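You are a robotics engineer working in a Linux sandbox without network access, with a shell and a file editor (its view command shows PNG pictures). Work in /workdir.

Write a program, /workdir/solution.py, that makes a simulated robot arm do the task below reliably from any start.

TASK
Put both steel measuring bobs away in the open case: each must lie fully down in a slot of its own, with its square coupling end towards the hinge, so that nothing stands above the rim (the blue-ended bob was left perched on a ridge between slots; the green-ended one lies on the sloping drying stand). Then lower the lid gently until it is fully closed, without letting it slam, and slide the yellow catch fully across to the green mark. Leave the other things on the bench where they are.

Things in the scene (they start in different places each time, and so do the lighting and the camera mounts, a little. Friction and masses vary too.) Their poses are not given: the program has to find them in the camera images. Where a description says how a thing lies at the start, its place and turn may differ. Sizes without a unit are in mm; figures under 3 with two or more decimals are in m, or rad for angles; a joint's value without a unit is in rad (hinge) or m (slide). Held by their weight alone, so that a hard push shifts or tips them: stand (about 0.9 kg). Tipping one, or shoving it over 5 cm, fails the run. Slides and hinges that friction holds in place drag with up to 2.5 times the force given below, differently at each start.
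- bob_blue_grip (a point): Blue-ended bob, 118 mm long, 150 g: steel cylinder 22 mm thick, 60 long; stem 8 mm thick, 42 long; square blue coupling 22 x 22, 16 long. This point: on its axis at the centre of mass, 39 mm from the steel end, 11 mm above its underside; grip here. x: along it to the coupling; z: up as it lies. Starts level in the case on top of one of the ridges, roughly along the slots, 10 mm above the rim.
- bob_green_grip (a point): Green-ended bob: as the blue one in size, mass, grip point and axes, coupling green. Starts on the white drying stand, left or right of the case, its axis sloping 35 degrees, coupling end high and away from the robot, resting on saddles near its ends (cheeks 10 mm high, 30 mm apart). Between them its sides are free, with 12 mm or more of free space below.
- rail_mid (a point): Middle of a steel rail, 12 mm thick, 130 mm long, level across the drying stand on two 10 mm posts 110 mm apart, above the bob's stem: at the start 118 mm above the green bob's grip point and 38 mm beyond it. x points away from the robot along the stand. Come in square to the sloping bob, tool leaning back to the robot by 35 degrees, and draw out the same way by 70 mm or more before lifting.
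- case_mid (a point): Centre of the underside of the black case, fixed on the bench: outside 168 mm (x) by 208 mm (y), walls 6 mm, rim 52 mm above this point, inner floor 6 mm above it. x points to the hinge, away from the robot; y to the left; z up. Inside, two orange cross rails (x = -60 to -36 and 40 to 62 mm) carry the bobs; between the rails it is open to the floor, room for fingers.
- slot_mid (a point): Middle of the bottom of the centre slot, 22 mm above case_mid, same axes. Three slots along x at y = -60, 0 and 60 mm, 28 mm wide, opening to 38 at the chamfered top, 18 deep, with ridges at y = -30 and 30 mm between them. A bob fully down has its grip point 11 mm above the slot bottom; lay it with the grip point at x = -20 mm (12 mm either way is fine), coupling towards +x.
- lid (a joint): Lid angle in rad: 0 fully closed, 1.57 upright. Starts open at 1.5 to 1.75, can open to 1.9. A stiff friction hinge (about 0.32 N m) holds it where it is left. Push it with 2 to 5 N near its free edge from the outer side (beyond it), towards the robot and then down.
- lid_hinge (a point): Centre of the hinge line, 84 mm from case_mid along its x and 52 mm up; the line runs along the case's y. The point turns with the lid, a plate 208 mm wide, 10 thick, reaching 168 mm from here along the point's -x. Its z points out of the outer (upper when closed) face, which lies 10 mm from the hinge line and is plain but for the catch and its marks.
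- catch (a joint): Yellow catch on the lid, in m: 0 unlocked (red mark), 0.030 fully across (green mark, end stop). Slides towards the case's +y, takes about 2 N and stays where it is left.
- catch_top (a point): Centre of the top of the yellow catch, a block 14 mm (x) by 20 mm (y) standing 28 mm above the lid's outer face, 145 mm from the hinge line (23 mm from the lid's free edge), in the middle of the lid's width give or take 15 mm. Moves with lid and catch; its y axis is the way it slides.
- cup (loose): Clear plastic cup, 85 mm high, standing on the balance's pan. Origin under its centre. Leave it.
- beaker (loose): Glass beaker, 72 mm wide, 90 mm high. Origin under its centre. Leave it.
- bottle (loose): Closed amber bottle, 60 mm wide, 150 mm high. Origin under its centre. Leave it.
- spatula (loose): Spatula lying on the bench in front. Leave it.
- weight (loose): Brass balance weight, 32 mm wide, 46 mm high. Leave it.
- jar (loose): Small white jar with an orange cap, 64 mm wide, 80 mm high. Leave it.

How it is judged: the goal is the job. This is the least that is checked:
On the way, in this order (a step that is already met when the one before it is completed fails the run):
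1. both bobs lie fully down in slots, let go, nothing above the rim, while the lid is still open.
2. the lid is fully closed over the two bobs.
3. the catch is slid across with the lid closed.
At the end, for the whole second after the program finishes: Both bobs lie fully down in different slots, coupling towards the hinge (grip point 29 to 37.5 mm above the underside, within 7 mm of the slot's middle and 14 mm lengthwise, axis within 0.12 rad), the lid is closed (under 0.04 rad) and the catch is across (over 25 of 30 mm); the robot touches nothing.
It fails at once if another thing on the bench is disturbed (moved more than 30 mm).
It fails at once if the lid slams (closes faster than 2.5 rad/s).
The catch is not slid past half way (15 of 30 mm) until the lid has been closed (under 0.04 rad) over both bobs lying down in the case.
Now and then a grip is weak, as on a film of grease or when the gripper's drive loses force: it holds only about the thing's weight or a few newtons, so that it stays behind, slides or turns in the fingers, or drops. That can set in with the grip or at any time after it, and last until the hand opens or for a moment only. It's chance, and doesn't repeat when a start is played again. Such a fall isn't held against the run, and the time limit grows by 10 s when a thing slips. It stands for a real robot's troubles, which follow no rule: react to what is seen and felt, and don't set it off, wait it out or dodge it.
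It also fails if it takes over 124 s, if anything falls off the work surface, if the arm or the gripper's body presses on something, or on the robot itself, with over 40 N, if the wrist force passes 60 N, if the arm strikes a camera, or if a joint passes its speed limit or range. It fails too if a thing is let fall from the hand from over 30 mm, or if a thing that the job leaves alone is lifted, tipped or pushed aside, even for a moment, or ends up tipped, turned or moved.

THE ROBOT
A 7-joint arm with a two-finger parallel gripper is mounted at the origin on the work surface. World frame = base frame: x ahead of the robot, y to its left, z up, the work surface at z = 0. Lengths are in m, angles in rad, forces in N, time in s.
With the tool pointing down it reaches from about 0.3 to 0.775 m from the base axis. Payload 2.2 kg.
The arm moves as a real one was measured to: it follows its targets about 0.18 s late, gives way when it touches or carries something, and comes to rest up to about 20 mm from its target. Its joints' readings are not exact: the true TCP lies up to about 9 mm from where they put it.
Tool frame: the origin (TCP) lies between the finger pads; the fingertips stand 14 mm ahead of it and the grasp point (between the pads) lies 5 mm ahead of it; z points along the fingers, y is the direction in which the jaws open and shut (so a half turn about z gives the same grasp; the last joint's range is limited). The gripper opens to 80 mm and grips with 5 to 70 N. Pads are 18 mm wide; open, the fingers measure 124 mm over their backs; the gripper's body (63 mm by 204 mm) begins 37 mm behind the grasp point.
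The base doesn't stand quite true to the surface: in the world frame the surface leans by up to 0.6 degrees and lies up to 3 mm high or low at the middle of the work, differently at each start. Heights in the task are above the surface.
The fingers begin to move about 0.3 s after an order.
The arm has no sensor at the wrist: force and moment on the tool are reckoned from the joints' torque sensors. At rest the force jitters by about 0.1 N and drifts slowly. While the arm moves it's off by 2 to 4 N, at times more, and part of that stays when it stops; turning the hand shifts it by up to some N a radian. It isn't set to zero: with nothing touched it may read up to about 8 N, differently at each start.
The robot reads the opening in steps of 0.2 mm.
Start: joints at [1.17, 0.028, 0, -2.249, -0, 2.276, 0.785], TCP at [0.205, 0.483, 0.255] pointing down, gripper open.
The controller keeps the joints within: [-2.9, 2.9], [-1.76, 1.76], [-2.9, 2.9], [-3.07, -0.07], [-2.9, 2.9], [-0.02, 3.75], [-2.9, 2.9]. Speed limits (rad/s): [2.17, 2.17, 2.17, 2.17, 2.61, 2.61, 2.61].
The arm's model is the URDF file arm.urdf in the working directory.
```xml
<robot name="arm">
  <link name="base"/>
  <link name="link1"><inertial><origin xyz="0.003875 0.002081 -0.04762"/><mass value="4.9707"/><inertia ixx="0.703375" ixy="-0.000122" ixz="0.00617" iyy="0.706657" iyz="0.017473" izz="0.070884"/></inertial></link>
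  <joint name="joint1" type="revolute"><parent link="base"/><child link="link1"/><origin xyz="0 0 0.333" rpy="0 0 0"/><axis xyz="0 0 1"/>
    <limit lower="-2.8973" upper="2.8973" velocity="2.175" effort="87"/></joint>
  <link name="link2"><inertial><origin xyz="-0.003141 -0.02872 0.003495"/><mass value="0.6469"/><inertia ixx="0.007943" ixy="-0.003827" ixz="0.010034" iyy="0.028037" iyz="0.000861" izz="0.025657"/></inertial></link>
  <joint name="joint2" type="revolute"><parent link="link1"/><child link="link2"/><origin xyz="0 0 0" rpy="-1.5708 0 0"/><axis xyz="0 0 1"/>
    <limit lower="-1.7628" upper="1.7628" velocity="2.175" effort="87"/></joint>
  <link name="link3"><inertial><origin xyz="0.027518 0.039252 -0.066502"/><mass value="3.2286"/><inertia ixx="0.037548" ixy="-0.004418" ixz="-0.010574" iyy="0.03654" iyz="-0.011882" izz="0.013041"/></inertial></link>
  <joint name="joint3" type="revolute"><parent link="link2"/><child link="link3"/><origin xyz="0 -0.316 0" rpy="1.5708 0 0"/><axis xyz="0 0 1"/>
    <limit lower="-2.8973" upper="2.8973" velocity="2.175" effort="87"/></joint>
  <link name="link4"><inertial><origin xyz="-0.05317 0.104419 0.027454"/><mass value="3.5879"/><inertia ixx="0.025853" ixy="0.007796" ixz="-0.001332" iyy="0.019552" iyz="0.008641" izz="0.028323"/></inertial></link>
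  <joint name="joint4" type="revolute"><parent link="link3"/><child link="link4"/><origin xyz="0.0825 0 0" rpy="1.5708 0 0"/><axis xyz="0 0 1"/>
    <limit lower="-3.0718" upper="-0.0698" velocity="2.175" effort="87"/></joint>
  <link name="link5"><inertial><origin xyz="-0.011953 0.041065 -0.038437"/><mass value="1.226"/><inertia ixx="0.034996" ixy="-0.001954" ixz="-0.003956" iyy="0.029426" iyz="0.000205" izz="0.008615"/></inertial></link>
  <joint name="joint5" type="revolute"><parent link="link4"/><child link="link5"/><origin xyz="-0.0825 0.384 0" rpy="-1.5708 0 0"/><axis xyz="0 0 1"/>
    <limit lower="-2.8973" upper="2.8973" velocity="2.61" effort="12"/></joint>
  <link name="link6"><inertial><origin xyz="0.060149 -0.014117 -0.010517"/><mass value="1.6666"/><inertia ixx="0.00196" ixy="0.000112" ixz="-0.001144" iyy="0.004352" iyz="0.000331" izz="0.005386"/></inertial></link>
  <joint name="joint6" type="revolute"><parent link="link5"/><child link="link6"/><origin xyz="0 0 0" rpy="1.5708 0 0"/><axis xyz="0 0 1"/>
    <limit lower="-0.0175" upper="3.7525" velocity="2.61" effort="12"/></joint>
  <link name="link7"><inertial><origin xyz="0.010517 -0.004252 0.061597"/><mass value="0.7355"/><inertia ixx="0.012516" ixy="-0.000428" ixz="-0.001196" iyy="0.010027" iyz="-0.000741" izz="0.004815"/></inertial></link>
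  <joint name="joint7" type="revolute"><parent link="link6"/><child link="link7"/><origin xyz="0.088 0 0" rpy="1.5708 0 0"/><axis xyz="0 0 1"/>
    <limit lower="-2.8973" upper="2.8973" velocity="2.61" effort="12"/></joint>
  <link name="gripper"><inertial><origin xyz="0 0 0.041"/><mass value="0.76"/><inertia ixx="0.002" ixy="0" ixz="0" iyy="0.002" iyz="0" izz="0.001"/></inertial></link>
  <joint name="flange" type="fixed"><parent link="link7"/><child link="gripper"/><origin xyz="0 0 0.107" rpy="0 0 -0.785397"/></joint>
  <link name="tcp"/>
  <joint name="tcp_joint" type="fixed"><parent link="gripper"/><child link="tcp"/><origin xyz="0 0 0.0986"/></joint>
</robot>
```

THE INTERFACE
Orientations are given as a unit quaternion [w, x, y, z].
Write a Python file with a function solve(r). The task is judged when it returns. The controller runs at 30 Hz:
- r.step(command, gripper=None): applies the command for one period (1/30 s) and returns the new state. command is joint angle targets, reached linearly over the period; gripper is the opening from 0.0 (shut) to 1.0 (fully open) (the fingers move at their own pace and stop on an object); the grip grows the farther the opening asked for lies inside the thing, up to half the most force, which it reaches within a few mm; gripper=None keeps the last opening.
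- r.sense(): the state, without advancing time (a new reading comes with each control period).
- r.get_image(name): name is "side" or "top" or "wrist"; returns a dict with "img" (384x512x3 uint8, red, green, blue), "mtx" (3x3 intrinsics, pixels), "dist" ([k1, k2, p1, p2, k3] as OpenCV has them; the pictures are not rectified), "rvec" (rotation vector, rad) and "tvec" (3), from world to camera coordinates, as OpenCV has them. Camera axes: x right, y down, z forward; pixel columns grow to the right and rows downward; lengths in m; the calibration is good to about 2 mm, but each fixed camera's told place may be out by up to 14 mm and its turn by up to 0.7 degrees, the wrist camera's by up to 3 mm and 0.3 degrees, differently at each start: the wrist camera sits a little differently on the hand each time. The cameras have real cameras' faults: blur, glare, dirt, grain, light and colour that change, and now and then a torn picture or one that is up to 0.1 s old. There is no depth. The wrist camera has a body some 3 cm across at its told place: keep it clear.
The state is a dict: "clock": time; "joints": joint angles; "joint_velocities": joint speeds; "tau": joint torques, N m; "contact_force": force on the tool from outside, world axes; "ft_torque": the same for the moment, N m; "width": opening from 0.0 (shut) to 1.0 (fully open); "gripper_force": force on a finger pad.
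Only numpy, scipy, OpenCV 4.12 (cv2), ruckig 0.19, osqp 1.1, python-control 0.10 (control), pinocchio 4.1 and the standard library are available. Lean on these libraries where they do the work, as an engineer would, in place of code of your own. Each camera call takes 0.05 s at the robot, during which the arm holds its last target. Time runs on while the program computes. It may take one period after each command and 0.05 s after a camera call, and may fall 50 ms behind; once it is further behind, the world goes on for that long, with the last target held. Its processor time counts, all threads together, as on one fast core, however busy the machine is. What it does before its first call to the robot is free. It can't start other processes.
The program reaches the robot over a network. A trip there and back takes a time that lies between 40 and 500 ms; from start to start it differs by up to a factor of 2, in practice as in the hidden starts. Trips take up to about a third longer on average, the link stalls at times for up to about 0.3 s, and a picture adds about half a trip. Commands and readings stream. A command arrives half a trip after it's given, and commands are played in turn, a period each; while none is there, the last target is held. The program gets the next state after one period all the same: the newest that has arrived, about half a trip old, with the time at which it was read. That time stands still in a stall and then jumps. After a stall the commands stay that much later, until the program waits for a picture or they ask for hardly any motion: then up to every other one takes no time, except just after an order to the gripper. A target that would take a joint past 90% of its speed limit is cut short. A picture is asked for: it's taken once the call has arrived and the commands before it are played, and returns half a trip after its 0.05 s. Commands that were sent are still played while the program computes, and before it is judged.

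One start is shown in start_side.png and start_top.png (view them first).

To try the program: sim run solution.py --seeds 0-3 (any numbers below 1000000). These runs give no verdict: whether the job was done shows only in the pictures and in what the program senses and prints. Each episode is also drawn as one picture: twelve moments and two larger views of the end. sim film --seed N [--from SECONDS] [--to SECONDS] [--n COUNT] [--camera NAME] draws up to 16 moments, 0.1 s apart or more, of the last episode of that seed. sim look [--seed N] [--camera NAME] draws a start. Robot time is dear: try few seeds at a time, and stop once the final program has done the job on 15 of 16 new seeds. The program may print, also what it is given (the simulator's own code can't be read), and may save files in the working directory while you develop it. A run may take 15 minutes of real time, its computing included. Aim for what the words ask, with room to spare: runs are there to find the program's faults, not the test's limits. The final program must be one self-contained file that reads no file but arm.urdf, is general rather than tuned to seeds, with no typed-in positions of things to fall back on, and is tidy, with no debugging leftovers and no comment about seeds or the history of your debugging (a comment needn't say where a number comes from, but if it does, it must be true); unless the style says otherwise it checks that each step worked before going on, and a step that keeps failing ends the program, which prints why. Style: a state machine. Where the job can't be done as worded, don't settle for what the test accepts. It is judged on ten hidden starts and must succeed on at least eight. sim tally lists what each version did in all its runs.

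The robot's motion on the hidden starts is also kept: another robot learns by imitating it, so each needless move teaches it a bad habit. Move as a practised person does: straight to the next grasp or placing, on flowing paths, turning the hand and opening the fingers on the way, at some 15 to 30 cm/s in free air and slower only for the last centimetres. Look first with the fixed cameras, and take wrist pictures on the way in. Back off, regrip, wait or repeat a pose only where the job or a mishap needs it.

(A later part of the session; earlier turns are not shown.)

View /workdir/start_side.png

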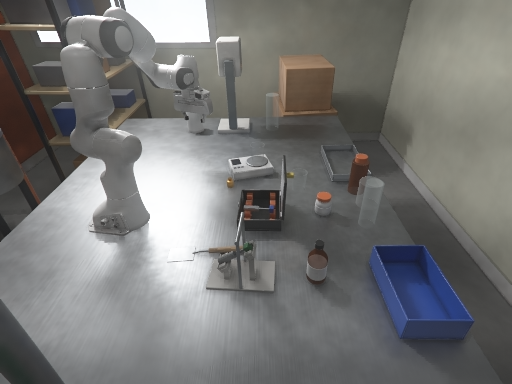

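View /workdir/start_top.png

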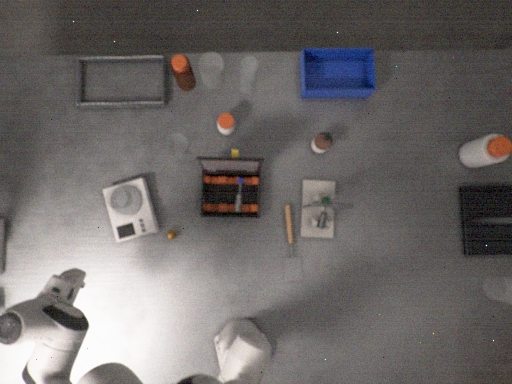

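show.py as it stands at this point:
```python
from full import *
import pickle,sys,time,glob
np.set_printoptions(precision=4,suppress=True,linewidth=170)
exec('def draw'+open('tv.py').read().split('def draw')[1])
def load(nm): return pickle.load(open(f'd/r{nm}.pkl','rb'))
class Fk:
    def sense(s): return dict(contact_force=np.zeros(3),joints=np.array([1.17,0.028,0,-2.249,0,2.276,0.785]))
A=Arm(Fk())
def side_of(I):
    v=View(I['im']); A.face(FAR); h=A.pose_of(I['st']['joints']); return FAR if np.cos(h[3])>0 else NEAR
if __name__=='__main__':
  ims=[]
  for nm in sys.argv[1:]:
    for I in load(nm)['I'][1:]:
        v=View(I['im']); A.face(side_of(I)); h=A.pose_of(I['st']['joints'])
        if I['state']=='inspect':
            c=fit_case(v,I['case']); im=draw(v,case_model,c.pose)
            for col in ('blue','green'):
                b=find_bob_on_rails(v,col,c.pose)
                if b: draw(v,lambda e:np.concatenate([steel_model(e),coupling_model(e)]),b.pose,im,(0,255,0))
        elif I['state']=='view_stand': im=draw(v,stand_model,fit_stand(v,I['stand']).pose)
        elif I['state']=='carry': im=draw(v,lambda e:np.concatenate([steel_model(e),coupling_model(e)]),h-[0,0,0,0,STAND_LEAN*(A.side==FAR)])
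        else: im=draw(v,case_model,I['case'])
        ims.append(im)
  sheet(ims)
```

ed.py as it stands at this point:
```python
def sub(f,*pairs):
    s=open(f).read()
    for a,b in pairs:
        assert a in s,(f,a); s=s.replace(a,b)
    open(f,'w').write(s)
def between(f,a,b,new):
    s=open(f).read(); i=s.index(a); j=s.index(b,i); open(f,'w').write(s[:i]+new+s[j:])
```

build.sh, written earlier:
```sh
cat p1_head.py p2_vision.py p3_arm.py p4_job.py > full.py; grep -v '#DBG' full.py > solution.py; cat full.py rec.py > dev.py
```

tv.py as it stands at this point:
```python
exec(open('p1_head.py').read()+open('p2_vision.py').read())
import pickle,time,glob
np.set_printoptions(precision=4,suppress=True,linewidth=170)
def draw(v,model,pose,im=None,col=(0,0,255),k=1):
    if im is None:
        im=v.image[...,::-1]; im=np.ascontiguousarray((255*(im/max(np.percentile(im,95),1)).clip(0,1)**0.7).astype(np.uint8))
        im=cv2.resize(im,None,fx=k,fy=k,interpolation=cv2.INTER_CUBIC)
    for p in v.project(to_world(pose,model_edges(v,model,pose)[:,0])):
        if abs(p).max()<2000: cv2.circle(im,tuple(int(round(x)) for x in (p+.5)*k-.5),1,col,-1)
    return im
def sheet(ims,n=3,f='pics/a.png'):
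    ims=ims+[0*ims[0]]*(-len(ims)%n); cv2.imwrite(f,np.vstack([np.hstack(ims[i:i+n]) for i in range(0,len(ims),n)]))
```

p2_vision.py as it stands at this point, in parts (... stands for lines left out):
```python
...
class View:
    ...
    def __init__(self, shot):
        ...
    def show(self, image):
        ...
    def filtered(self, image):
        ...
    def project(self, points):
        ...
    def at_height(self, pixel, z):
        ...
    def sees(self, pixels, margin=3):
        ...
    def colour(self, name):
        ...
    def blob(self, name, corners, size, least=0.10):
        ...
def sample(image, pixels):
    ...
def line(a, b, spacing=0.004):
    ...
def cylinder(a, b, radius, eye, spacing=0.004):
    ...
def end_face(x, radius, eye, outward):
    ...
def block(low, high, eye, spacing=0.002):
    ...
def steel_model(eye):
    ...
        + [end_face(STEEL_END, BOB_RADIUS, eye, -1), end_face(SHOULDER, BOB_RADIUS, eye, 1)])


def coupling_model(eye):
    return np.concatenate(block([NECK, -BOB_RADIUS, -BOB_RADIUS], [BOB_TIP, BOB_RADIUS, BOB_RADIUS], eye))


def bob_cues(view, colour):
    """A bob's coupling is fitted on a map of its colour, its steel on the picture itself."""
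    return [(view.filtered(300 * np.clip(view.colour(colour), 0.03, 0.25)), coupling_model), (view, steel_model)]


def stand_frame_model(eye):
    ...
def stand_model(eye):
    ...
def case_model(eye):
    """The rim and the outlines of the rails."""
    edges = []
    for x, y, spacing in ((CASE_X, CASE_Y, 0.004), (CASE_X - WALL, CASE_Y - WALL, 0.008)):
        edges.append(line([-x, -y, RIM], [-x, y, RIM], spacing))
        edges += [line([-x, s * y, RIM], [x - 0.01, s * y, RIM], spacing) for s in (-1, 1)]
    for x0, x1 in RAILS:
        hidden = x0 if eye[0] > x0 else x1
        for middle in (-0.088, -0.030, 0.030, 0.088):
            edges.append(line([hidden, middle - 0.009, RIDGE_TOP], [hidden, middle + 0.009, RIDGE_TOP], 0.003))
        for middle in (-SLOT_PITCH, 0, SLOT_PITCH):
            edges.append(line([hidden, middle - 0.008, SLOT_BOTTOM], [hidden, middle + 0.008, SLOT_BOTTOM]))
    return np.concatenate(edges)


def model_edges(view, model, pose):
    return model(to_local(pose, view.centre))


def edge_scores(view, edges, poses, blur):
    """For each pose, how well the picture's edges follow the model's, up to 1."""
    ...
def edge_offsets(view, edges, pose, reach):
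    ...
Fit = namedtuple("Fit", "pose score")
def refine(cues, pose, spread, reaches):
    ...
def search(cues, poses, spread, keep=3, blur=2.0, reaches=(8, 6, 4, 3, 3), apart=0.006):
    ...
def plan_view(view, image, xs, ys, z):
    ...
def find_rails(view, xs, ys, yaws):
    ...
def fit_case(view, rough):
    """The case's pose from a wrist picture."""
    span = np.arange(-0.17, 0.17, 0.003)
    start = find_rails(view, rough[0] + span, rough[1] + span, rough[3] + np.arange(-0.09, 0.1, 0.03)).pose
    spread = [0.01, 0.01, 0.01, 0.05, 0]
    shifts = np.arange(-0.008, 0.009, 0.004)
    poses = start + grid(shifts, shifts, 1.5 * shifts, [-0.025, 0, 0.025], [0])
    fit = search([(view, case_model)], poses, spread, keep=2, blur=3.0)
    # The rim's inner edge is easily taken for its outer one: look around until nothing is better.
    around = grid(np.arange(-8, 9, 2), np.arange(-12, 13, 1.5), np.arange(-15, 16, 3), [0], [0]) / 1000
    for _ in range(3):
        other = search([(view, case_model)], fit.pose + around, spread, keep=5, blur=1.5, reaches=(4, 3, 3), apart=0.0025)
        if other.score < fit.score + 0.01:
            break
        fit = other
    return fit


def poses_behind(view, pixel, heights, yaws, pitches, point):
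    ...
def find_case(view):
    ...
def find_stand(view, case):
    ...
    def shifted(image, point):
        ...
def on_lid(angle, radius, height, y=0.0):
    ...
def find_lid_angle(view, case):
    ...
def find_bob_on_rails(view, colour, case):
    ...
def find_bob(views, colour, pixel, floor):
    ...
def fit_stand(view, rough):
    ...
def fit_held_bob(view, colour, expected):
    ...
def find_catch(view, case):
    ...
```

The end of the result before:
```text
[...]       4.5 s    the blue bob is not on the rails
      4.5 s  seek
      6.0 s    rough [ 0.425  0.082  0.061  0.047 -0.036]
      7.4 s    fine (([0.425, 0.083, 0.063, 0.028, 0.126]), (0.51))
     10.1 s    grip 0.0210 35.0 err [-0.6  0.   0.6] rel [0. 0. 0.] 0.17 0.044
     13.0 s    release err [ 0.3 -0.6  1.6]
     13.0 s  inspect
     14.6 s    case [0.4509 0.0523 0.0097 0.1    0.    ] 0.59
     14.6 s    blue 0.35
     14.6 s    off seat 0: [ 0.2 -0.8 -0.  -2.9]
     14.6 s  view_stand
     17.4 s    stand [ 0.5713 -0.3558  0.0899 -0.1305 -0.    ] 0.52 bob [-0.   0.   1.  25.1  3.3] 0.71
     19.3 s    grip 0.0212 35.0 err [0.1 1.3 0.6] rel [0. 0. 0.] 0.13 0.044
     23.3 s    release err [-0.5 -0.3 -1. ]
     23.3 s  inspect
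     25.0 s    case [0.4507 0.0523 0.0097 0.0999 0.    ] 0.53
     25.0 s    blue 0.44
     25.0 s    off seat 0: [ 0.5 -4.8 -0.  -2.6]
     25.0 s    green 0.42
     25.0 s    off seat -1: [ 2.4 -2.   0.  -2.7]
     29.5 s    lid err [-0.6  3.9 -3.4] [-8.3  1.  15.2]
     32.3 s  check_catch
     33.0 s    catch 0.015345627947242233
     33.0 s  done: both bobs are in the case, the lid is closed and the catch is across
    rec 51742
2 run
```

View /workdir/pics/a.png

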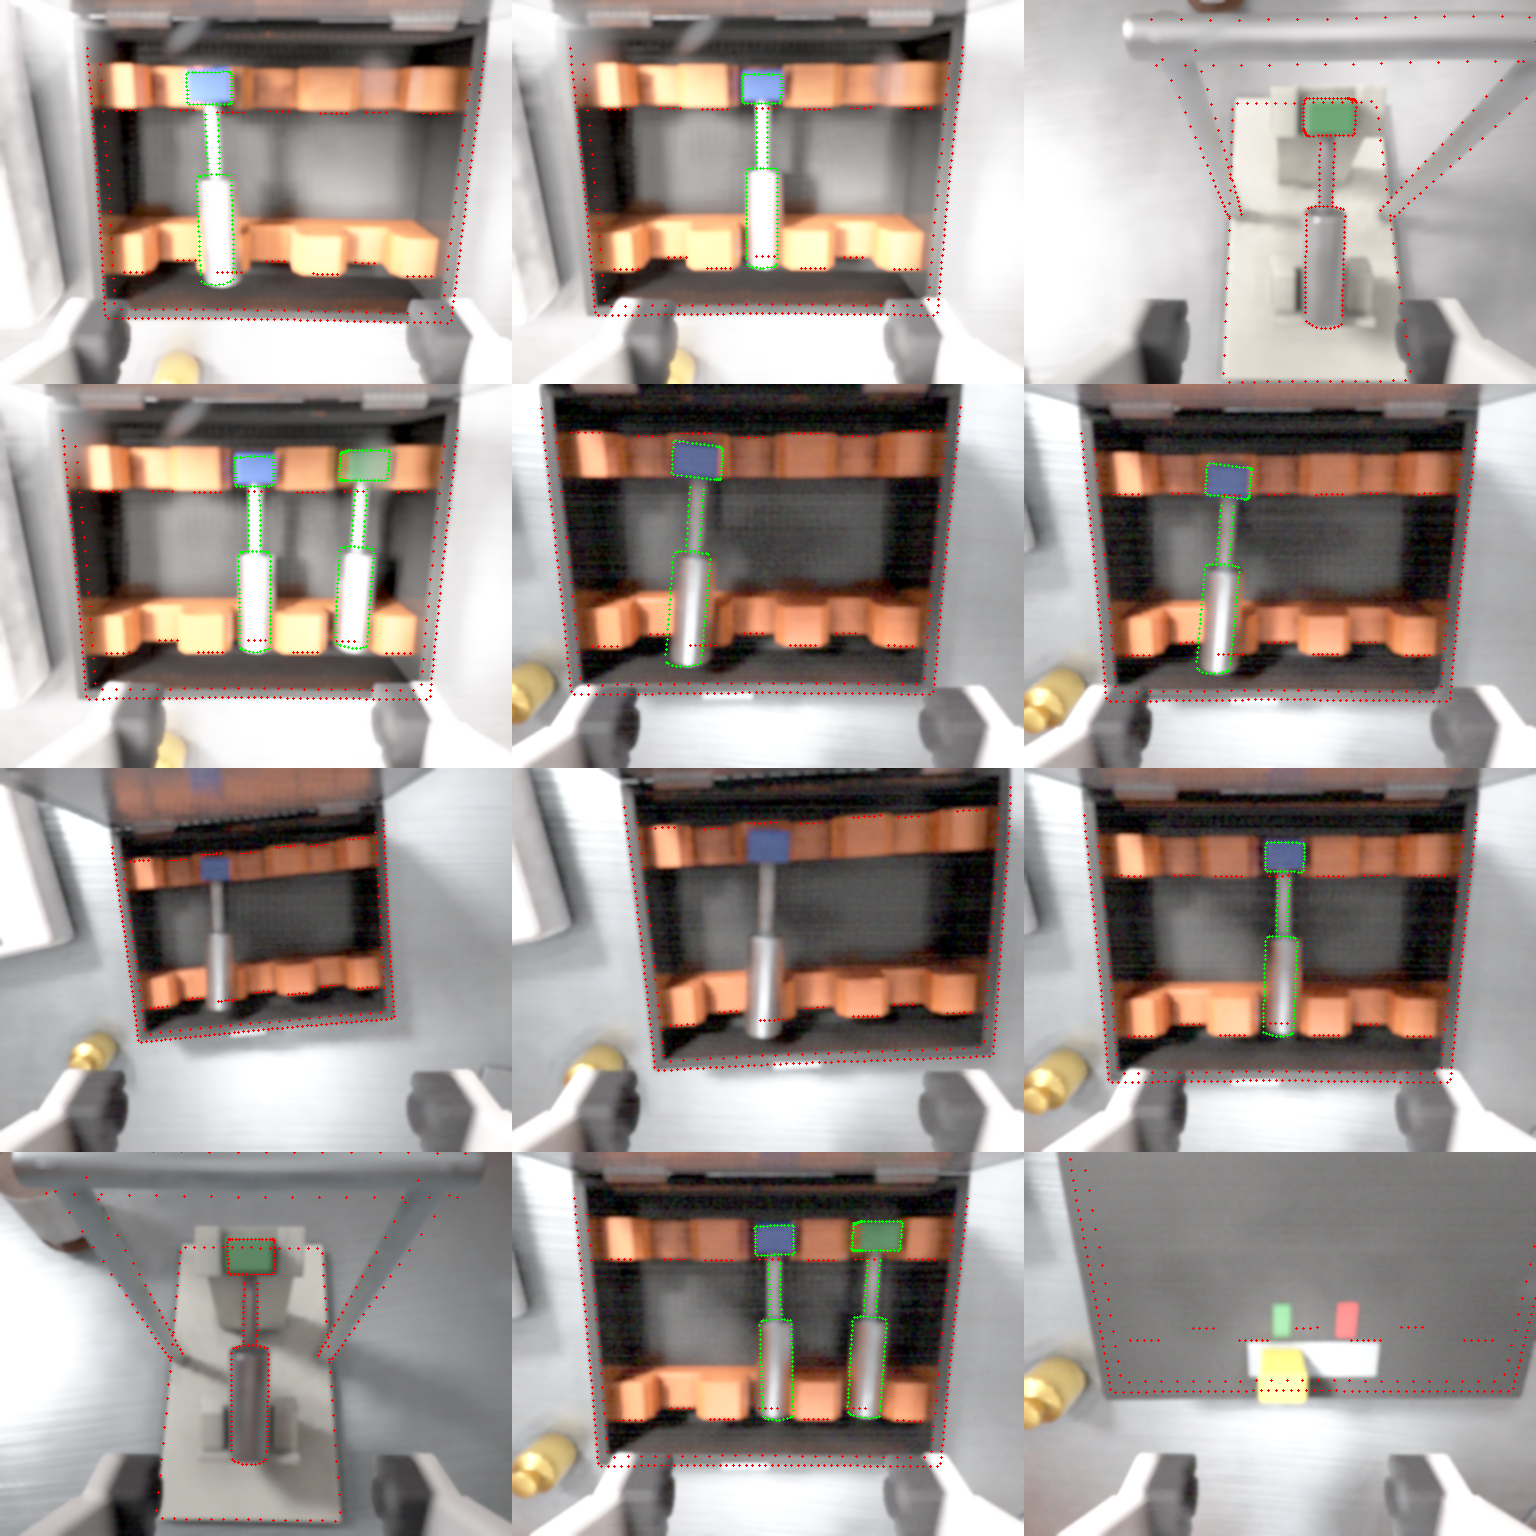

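```bash
cd /workdir && cat > cg.py <<'E'
from show import *
import os,full
def felt(d):
    k=[i for i,s in d['log'] if s=='close_lid']
    if not k: return None
    I=[i for i in d['I'] if i['state']=='inspect'][-1]; A.face(side_of(I))
    e=[i for i,s in d['log'] if i>k[0] and (s=='latch' or 'does not' in s)][0]
    return A.pose_of(d['L'][e-1][1]['joints'])[2]-(RIM+LID_THICKNESS+TIP_AHEAD)
D=[]
for f in sorted(glob.glob('d/r*.pkl'),key=os.path.getmtime):
    d=pickle.load(open(f,'rb')); D.append((f,[i for i in d['I'] if i['state']=='inspect'],felt(d)))
def w(a):
    f,I,z=a; t=time.process_time(); R=[fit_case(View(i['im']),I[0]['case']) for i in I]; t=(time.process_time()-t)/len(I); P=np.array([r.pose for r in R])
    return '%-14s spread %s felt-fit %s scores %s %.2f'%(f,(np.ptp(P[:,:4],axis=0)*1e3).round(1),z and ((z-P[:,2])*1e3).round(1),np.round([r.score for r in R],2),t)
if __name__=='__main__':
    from multiprocessing import Pool
    print('\n'.join(Pool(4).map(w,D)))
E
python3 - <<'E'
from ed import *
sub('p2_vision.py',('''def model_edges(view, model, pose):''','''def rails_model(eye):
    """The rails' ends, where their orange meets the walls."""
    y = CASE_Y - WALL
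    return np.concatenate([line([x0, s * y, RIDGE_TOP], [x1, s * y, RIDGE_TOP], 0.001) for x0, x1 in RAILS for s in (-1, 1)])


def model_edges(view, model, pose):'''),
('''    spread = [0.01, 0.01, 0.01, 0.05, 0]
''','''    cues = [(view, case_model), colour_cue(view, "orange", rails_model)]
    spread = [0.01, 0.01, 0.01, 0.05, 0]
'''),
('fit = search([(view, case_model)], poses','fit = search(cues, poses'),('other = search([(view, case_model)], fit','other = search(cues, fit'),
('''def bob_cues(view, colour):''','''def colour_cue(view, colour, model):
    """A model to be fitted on the map of one colour."""
    return view.filtered(300 * np.clip(view.colour(colour), 0.03, 0.25)), model


def bob_cues(view, colour):'''),
('''    """A bob's coupling is fitted on a map of its colour, its steel on the picture itself."""
    return [(view.filtered(300 * np.clip(view.colour(colour), 0.03, 0.25)), coupling_model), (view, steel_model)]''',
'''    return [colour_cue(view, colour, coupling_model), (view, steel_model)]'''))
E
OMP_NUM_THREADS=1 python3 cg.py; sh build.sh; echo; OMP_NUM_THREADS=1 python3 cg.py
```

```text
d/r191.pkl     spread [0.2 0.8 0.  0.2] felt-fit [-1.9 -1.9 -1.9] scores [0.84 0.85 0.81] 0.23
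d/r26752.pkl   spread [0.3 0.3 0.4 0.8] felt-fit [-2.8 -3.2 -3.1] scores [0.78 0.83 0.8 ] 0.32
d/r24775.pkl   spread [0.1 0.2 0.4 0.9] felt-fit None scores [0.8  0.8  0.79 0.74] 0.19
d/r40540.pkl   spread [0.  0.3 0.5 1.9] felt-fit [-2.2 -2.7 -2.6] scores [0.74 0.77 0.73] 0.18
d/r10435.pkl   spread [0.2 0.8 0.4 1.9] felt-fit [0.6 0.2 0.2 0.2] scores [0.63 0.75 0.71 0.71] 0.25
d/r21651.pkl   spread [0.4 0.7 0.2 0.7] felt-fit [-1.  -1.1 -1.  -1.2] scores [0.77 0.71 0.66 0.67] 0.19
d/r44349.pkl   spread [0.4 0.4 0.3 0.1] felt-fit [-3.9 -4.2 -4.2] scores [0.62 0.76 0.71] 0.23
d/r25223.pkl   spread [0.2 0.5 0.6 2. ] felt-fit [-3.  -3.5 -3.6] scores [0.69 0.76 0.73] 0.21
d/r61868.pkl   spread [0.3 0.2 0.3 0.6] felt-fit [0.5 0.2 0.3] scores [0.69 0.77 0.71] 0.22
d/r6791.pkl    spread [0.  0.2 0.1 0.6] felt-fit [2.7 2.6 2.6] scores [0.78 0.79 0.76] 0.20
d/r4938.pkl    spread [0.1 0.2 0.3 1. ] felt-fit [-2.8 -3.  -3.1] scores [0.76 0.8  0.75] 0.22
d/r8102.pkl    spread [0.3 0.7 0.8 1.5] felt-fit [-1.  -1.8 -1.8] scores [0.64 0.74 0.69] 0.19
d/r24969.pkl   spread [0.4 0.6 0.1 1.1] felt-fit [-4.  -4.  -4.1] scores [0.71 0.81 0.76] 0.30
d/r44704.pkl   spread [0.2 0.5 0.1 0.9] felt-fit [-0.4 -0.5 -0.5] scores [0.66 0.78 0.73] 0.35
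d/r13193.pkl   spread [0.1 0.6 0.4 1.8] felt-fit [-3.6 -3.9 -3.8] scores [0.58 0.71 0.66] 0.22
d/r37365.pkl   spread [0.1 0.5 0.2 1.3] felt-fit [-2.4 -2.2 -2.2] scores [0.7  0.71 0.65] 0.22
d/r28789.pkl   spread [0.1 0.2 0.3 1.5] felt-fit [-0.7 -1.  -1. ] scores [0.65 0.63 0.58] 0.28
d/r5113.pkl    spread [0.2 0.7 0.4 2.6] felt-fit [-3.9 -4.3 -4.4 -4.4 -4.2 -4.3 -4.3] scores [0.69 0.8  0.77 0.76 0.76 0.76 0.74] 0.35
d/r14629.pkl   spread [0.5 0.7 0.2 4.4] felt-fit [-3.2 -3.2 -3.4 -3.3 -3.3] scores [0.61 0.69 0.65 0.65 0.66] 0.18
d/r7679.pkl    spread [7.3 0.5 0.8 1.9] felt-fit [-3.2 -3.7 -2.9 -2.9] scores [0.63 0.79 0.68 0.67] 0.25
d/r55316.pkl   spread [0.4 0.3 0.7 1.4] felt-fit [-3.4 -4.1 -4.1 -3.8] scores [0.6  0.71 0.7  0.68] 0.32
d/r22390.pkl   spread [0.3 0.2 0.2 4. ] felt-fit [-1.6 -1.3 -1.4] scores [0.69 0.71 0.65] 0.20
d/r7107.pkl    spread [0.8 0.3 0.7 2.9] felt-fit [-0.5  0.2  0.2] scores [0.86 0.72 0.67] 0.21
d/r37219.pkl   spread [0.3 0.2 0.4 3. ] felt-fit [-4.2 -4.6 -4.4] scores [0.66 0.77 0.7 ] 0.35
d/r4779.pkl    spread [0.2 0.7 0.4 2.6] felt-fit [-1.1 -1.5 -1.4] scores [0.65 0.73 0.67] 0.20
d/r19247.pkl   spread [0.4 0.6 0.2 1.6] felt-fit [-1.6 -1.5 -1.3 -1.5] scores [0.64 0.8  0.79 0.73] 0.24
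d/r30335.pkl   spread [0.2 0.3 0.6 1.7] felt-fit [-1.6 -2.2 -2. ] scores [0.69 0.72 0.68] 0.18
d/r6690.pkl    spread [0.7 0.3 0.8 4. ] felt-fit [-1.2 -0.5 -0.4] scores [0.66 0.59 0.53] 0.22
d/r1396.pkl    spread [6.8 0.6 1.8 1.9] felt-fit [-3.3 -3.7 -1.9] scores [0.47 0.59 0.54] 0.27
d/r21167.pkl   spread [1.  0.3 0.8 2.4] felt-fit [-1.1 -0.2 -0.3] scores [0.69 0.56 0.52] 0.22
d/r19366.pkl   spread [0.9 0.6 0.9 0.8] felt-fit [-2.9 -2.1 -2. ] scores [0.73 0.63 0.58] 0.31
d/r49297.pkl   spread [0.3 0.3 0.  4.8] felt-fit [-3.3 -3.3 -3.3] scores [0.67 0.71 0.68] 0.27
d/r61285.pkl   spread [0.1 0.2 0.3 0.5] felt-fit [-0.5 -0.8 -0.8] scores [0.75 0.69 0.64] 0.23
d/r51742.pkl   spread [0.8 0.4 0.5 1.5] felt-fit [-3.7 -3.3 -3.4 -3.4] scores [0.62 0.62 0.58 0.53] 0.33
d/r7681.pkl    spread [0.1 0.2 0.1 0.1] felt-fit [3.9 4.  3.9] scores [0.61 0.59 0.54] 0.23

d/r191.pkl     spread [0.9 0.8 0.5 0.7] felt-fit [-12.2 -12.2 -12.7] scores [0.59 0.58 0.57] 0.39
d/r26752.pkl   spread [0.6 0.3 1.2 0.6] felt-fit [-4.6 -3.7 -3.4] scores [0.64 0.68 0.66] 0.26
d/r24775.pkl   spread [7.  0.3 1.1 1.4] felt-fit None scores [0.55 0.54 0.53 0.53] 0.42
d/r40540.pkl   spread [0.2 0.3 0.3 1.1] felt-fit [-2.4 -2.7 -2.7] scores [0.7  0.73 0.72] 0.34
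d/r10435.pkl   spread [1.4 0.4 1.2 7.2] felt-fit [-10.2  -9.   -9.6  -9.4] scores [0.44 0.6  0.59 0.59] 0.43
d/r21651.pkl   spread [5.8 0.7 1.5 4.9] felt-fit [-11.5 -12.1 -12.8 -13. ] scores [0.54 0.54 0.54 0.54] 0.34
d/r44349.pkl   spread [1.2 0.5 1.1 0.7] felt-fit [-13.2 -14.1 -14.3] scores [0.41 0.55 0.56] 0.47
d/r25223.pkl   spread [0.2 1.9 4.5 6.5] felt-fit [ -8.4 -12.7 -12.9] scores [0.46 0.63 0.6 ] 0.42
d/r61868.pkl   spread [ 3.2  5.3 12.3  2.5] felt-fit [-9.5 -1.4  2.8] scores [0.47 0.55 0.54] 0.47
d/r6791.pkl    spread [0.1 0.3 0.2 1. ] felt-fit [-0.9 -0.7 -0.9] scores [0.63 0.66 0.63] 0.27
d/r4938.pkl    spread [2.3 0.4 1.8 5. ] felt-fit [-8.3 -6.5 -6.7] scores [0.53 0.55 0.53] 0.27
d/r8102.pkl    spread [1.9 0.3 2.4 8.9] felt-fit [-11.7  -9.9  -9.3] scores [0.45 0.6  0.59] 0.24
d/r24969.pkl   spread [ 0.3  5.3 10.7  4.4] felt-fit [ -4.5 -15.2 -15.2] scores [0.5  0.62 0.58] 0.50
d/r44704.pkl   spread [1.2 0.9 0.7 1.2] felt-fit [-11.3 -11.7 -11.9] scores [0.44 0.63 0.62] 0.43
d/r13193.pkl   spread [1.3 3.2 6.  2.2] felt-fit [-3.2 -8.8 -9.2] scores [0.49 0.52 0.59] 0.29
d/r37365.pkl   spread [ 6.9  4.  11.8  5.8] felt-fit [-12.9 -13.   -1.2] scores [0.5  0.53 0.5 ] 0.40
d/r28789.pkl   spread [7.  1.2 0.4 0.4] felt-fit [-12.3 -12.6 -12.7] scores [0.51 0.54 0.52] 0.42
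d/r5113.pkl    spread [1.6 1.4 1.2 2.7] felt-fit [-14.7 -15.7 -15.7 -15.7 -14.8 -15.9 -14.7] scores [0.53 0.57 0.55 0.57 0.59 0.57 0.55] 0.45
d/r14629.pkl   spread [ 0.3  2.3  5.4 10.6] felt-fit [ 2.2 -2.3  3.1  0.5  2.9] scores [0.61 0.58 0.51 0.51 0.49] 0.37
d/r7679.pkl    spread [ 4.7  2.6  7.6 12. ] felt-fit [ -6.8 -14.4  -8.3 -13.9] scores [0.47 0.57 0.48 0.51] 0.40
d/r55316.pkl   spread [1.  0.1 0.3 2. ] felt-fit [-10.8 -10.8 -11.1 -11. ] scores [0.48 0.54 0.52 0.51] 0.43
d/r22390.pkl   spread [1.9 0.2 0.5 4.1] felt-fit [-13.6 -13.3 -13.8] scores [0.51 0.53 0.52] 0.46
d/r7107.pkl    spread [ 0.5  5.6 13.  10.7] felt-fit [  0.9   1.5 -11.5] scores [0.52 0.46 0.46] 0.38
d/r37219.pkl   spread [1.7 2.2 5.1 5.3] felt-fit [-13.3  -8.8 -13.9] scores [0.47 0.53 0.51] 0.48
d/r4779.pkl    spread [ 2.1  2.2  5.3 15.5] felt-fit [-10.2  -5.   -4.9] scores [0.46 0.57 0.53] 0.24
d/r19247.pkl   spread [1.7 3.7 5.1 6. ] felt-fit [-12.   -6.9  -6.9  -7.1] scores [0.45 0.53 0.52 0.53] 0.31
d/r30335.pkl   spread [0.3 1.3 2.2 3.4] felt-fit [-2.4 -4.6 -2.5] scores [0.56 0.62 0.64] 0.35
d/r6690.pkl    spread [2.7 2.3 4.6 1.5] felt-fit [-0.6  3.6  3.9] scores [0.64 0.61 0.58] 0.29
d/r1396.pkl    spread [5.7 3.5 5.3 4.8] felt-fit [ -8.5  -8.3 -13.6] scores [0.35 0.41 0.43] 0.28
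d/r21167.pkl   spread [5.8 0.3 0.7 6.4] felt-fit [-11.4 -12.  -12.1] scores [0.43 0.41 0.41] 0.30
d/r19366.pkl   spread [3.3 3.7 6.7 7.6] felt-fit [-3.1  3.1 -3.6] scores [0.68 0.65 0.58] 0.36
d/r49297.pkl   spread [ 1.5  0.5  0.3 13.3] felt-fit [-11.  -10.7 -10.8] scores [0.52 0.54 0.51] 0.57
d/r61285.pkl   spread [0.1 0.2 0.1 0.7] felt-fit [-0.2 -0.2 -0.3] scores [0.61 0.59 0.55] 0.33
d/r51742.pkl   spread [0.9 0.1 0.6 1.9] felt-fit [-15.  -15.1 -15.1 -15.5] scores [0.47 0.46 0.46 0.47] 0.44
d/r7681.pkl    spread [0.5 0.5 0.8 7.1] felt-fit [1.1 2.  1.9] scores [0.5  0.47 0.45] 0.23
```

```bash
cd /workdir && python3 - <<'E'
from ed import *
between('p2_vision.py','def rails_model','def model_edges','')
sub('p2_vision.py',('''    cues = [(view, case_model), colour_cue(view, "orange", rails_model)]
    spread = [0.01, 0.01, 0.01, 0.05, 0]
''','''    cues, spread = [(view, case_model)], [0.01, 0.01, 0.01, 0.05, 0]
'''),
('''def bob_cues(view, colour):
    return [colour_cue(view, colour, coupling_model), (view, steel_model)]''','''def bob_cues(view, colour):
    """A bob's coupling is fitted on a map of its colour, its steel on the picture itself."""
    return [(view.filtered(300 * np.clip(view.colour(colour), 0.03, 0.25)), coupling_model), (view, steel_model)]'''),
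('''        for middle in (-SLOT_PITCH, 0, SLOT_PITCH):
''','''        for middle in (-SLOT_PITCH, 0, SLOT_PITCH):
            edges += [line([x0, y, RIDGE_TOP], [x1, y, RIDGE_TOP], 0.003) for y in (middle - 0.019, middle + 0.019)]
'''))
between('p2_vision.py','def colour_cue','def bob_cues','')
E
sh build.sh; OMP_NUM_THREADS=1 python3 cg.py;  OMP_NUM_THREADS=1 python3 - <<'E'
from show import *
ims=[]
for nm,k in(('7681',2),('7681',1),('51742',1),('6791',1)):
    I=load(nm)['I'][k]; v=View(I['im']); c=fit_case(v,I['case']); im=draw(v,case_model,c.pose,k=2)
    ims.append(im[:680,100:950])
sheet(ims,2)
E
```

View /workdir/pics/a.png

```text
d/r191.pkl     spread [0.1 0.8 0.1 0.2] felt-fit [-1.9 -1.9 -1.8] scores [0.72 0.73 0.71] 0.29
d/r26752.pkl   spread [0.2 0.3 0.4 0.7] felt-fit [-2.7 -3.1 -3.1] scores [0.69 0.73 0.71] 0.34
d/r24775.pkl   spread [0.1 0.2 0.4 1.1] felt-fit None scores [0.7  0.72 0.71 0.66] 0.20
d/r40540.pkl   spread [0.  0.2 0.5 1. ] felt-fit [-2.2 -2.6 -2.6] scores [0.67 0.7  0.68] 0.27
d/r10435.pkl   spread [0.2 0.7 0.3 1.1] felt-fit [0.6 0.3 0.3 0.4] scores [0.56 0.69 0.66 0.65] 0.31
d/r21651.pkl   spread [0.3 0.8 0.2 0.7] felt-fit [-0.9 -1.  -1.  -1.1] scores [0.67 0.64 0.6  0.61] 0.22
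d/r44349.pkl   spread [0.4 0.5 0.3 0.3] felt-fit [-3.9 -4.1 -4.2] scores [0.53 0.66 0.63] 0.28
d/r25223.pkl   spread [0.2 0.5 0.8 1.2] felt-fit [-2.9 -3.6 -3.6] scores [0.61 0.69 0.67] 0.21
d/r61868.pkl   spread [0.3 0.3 0.2 0.3] felt-fit [0.5 0.2 0.3] scores [0.61 0.7  0.66] 0.20
d/r6791.pkl    spread [0.  0.2 0.  0.3] felt-fit [2.7 2.7 2.7] scores [0.66 0.69 0.68] 0.28
d/r4938.pkl    spread [0.2 0.2 0.4 1.3] felt-fit [-2.8 -3.  -3.1] scores [0.67 0.68 0.66] 0.22
d/r8102.pkl    spread [0.4 0.7 0.5 0.3] felt-fit [-1.1 -1.6 -1.6] scores [0.58 0.67 0.63] 0.25
d/r24969.pkl   spread [0.4 0.5 0.3 1.1] felt-fit [-4.  -3.7 -3.9] scores [0.62 0.71 0.68] 0.34
d/r44704.pkl   spread [0.2 0.5 0.1 1.2] felt-fit [-0.4 -0.5 -0.5] scores [0.58 0.7  0.67] 0.42
d/r13193.pkl   spread [0.2 0.6 0.3 2.6] felt-fit [-3.6 -3.9 -3.8] scores [0.49 0.62 0.58] 0.24
d/r37365.pkl   spread [0.1 0.5 0.3 2.5] felt-fit [-2.4 -2.2 -2.1] scores [0.59 0.62 0.58] 0.19
d/r28789.pkl   spread [0.2 0.2 0.2 1.7] felt-fit [-1.1 -1.3 -1.3] scores [0.58 0.56 0.52] 0.23
d/r5113.pkl    spread [0.1 0.8 0.4 2.1] felt-fit [-4.  -4.4 -4.4 -4.4 -4.3 -4.4 -4.4] scores [0.59 0.7  0.67 0.67 0.68 0.67 0.67] 0.39
d/r14629.pkl   spread [0.5 0.7 0.2 2.4] felt-fit [-3.  -3.  -3.2 -3.1 -3. ] scores [0.56 0.64 0.6  0.59 0.61] 0.21
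d/r7679.pkl    spread [7.3 0.4 0.7 0.7] felt-fit [-3.3 -3.6 -2.9 -2.9] scores [0.55 0.69 0.64 0.64] 0.26
d/r55316.pkl   spread [0.5 0.2 0.4 0.9] felt-fit [-3.1 -3.4 -3.5 -3.5] scores [0.56 0.66 0.65 0.63] 0.36
d/r22390.pkl   spread [0.4 0.2 0.4 3.8] felt-fit [-1.9 -1.7 -1.5] scores [0.62 0.64 0.6 ] 0.29
d/r7107.pkl    spread [0.8 0.3 0.6 3.5] felt-fit [-0.5  0.   0.1] scores [0.76 0.65 0.61] 0.26
d/r37219.pkl   spread [0.3 0.3 0.5 2.6] felt-fit [-3.8 -4.3 -4.2] scores [0.59 0.68 0.63] 0.44
d/r4779.pkl    spread [0.2 0.7 0.4 2.3] felt-fit [-1.2 -1.6 -1.6] scores [0.57 0.66 0.62] 0.24
d/r19247.pkl   spread [0.4 0.5 0.3 1.2] felt-fit [-1.6 -1.5 -1.3 -1.4] scores [0.56 0.7  0.67 0.65] 0.30
d/r30335.pkl   spread [0.1 0.3 0.5 1.2] felt-fit [-1.8 -2.3 -2.2] scores [0.62 0.64 0.61] 0.23
d/r6690.pkl    spread [0.6 0.4 0.4 2.8] felt-fit [-1.3 -0.9 -1. ] scores [0.62 0.57 0.54] 0.23
d/r1396.pkl    spread [6.8 0.8 1.2 0.9] felt-fit [-3.2 -3.4 -2.3] scores [0.42 0.52 0.48] 0.29
d/r21167.pkl   spread [0.9 0.3 0.9 5.3] felt-fit [-1.  -0.1 -0.3] scores [0.56 0.48 0.46] 0.28
d/r19366.pkl   spread [0.9 0.6 0.8 1.2] felt-fit [-2.8 -2.  -2. ] scores [0.66 0.59 0.55] 0.26
d/r49297.pkl   spread [0.3 0.2 0.  3.2] felt-fit [-3.2 -3.2 -3.3] scores [0.6  0.65 0.62] 0.33
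d/r61285.pkl   spread [0.1 0.2 0.3 0.4] felt-fit [-0.6 -0.9 -0.8] scores [0.66 0.63 0.59] 0.26
d/r51742.pkl   spread [0.8 0.4 0.5 1.6] felt-fit [-3.7 -3.2 -3.3 -3.3] scores [0.53 0.54 0.52 0.49] 0.40
d/r7681.pkl    spread [1.1 0.3 0.2 2.8] felt-fit [-1.3 -1.5 -1.3] scores [0.5  0.49 0.46] 0.42
```

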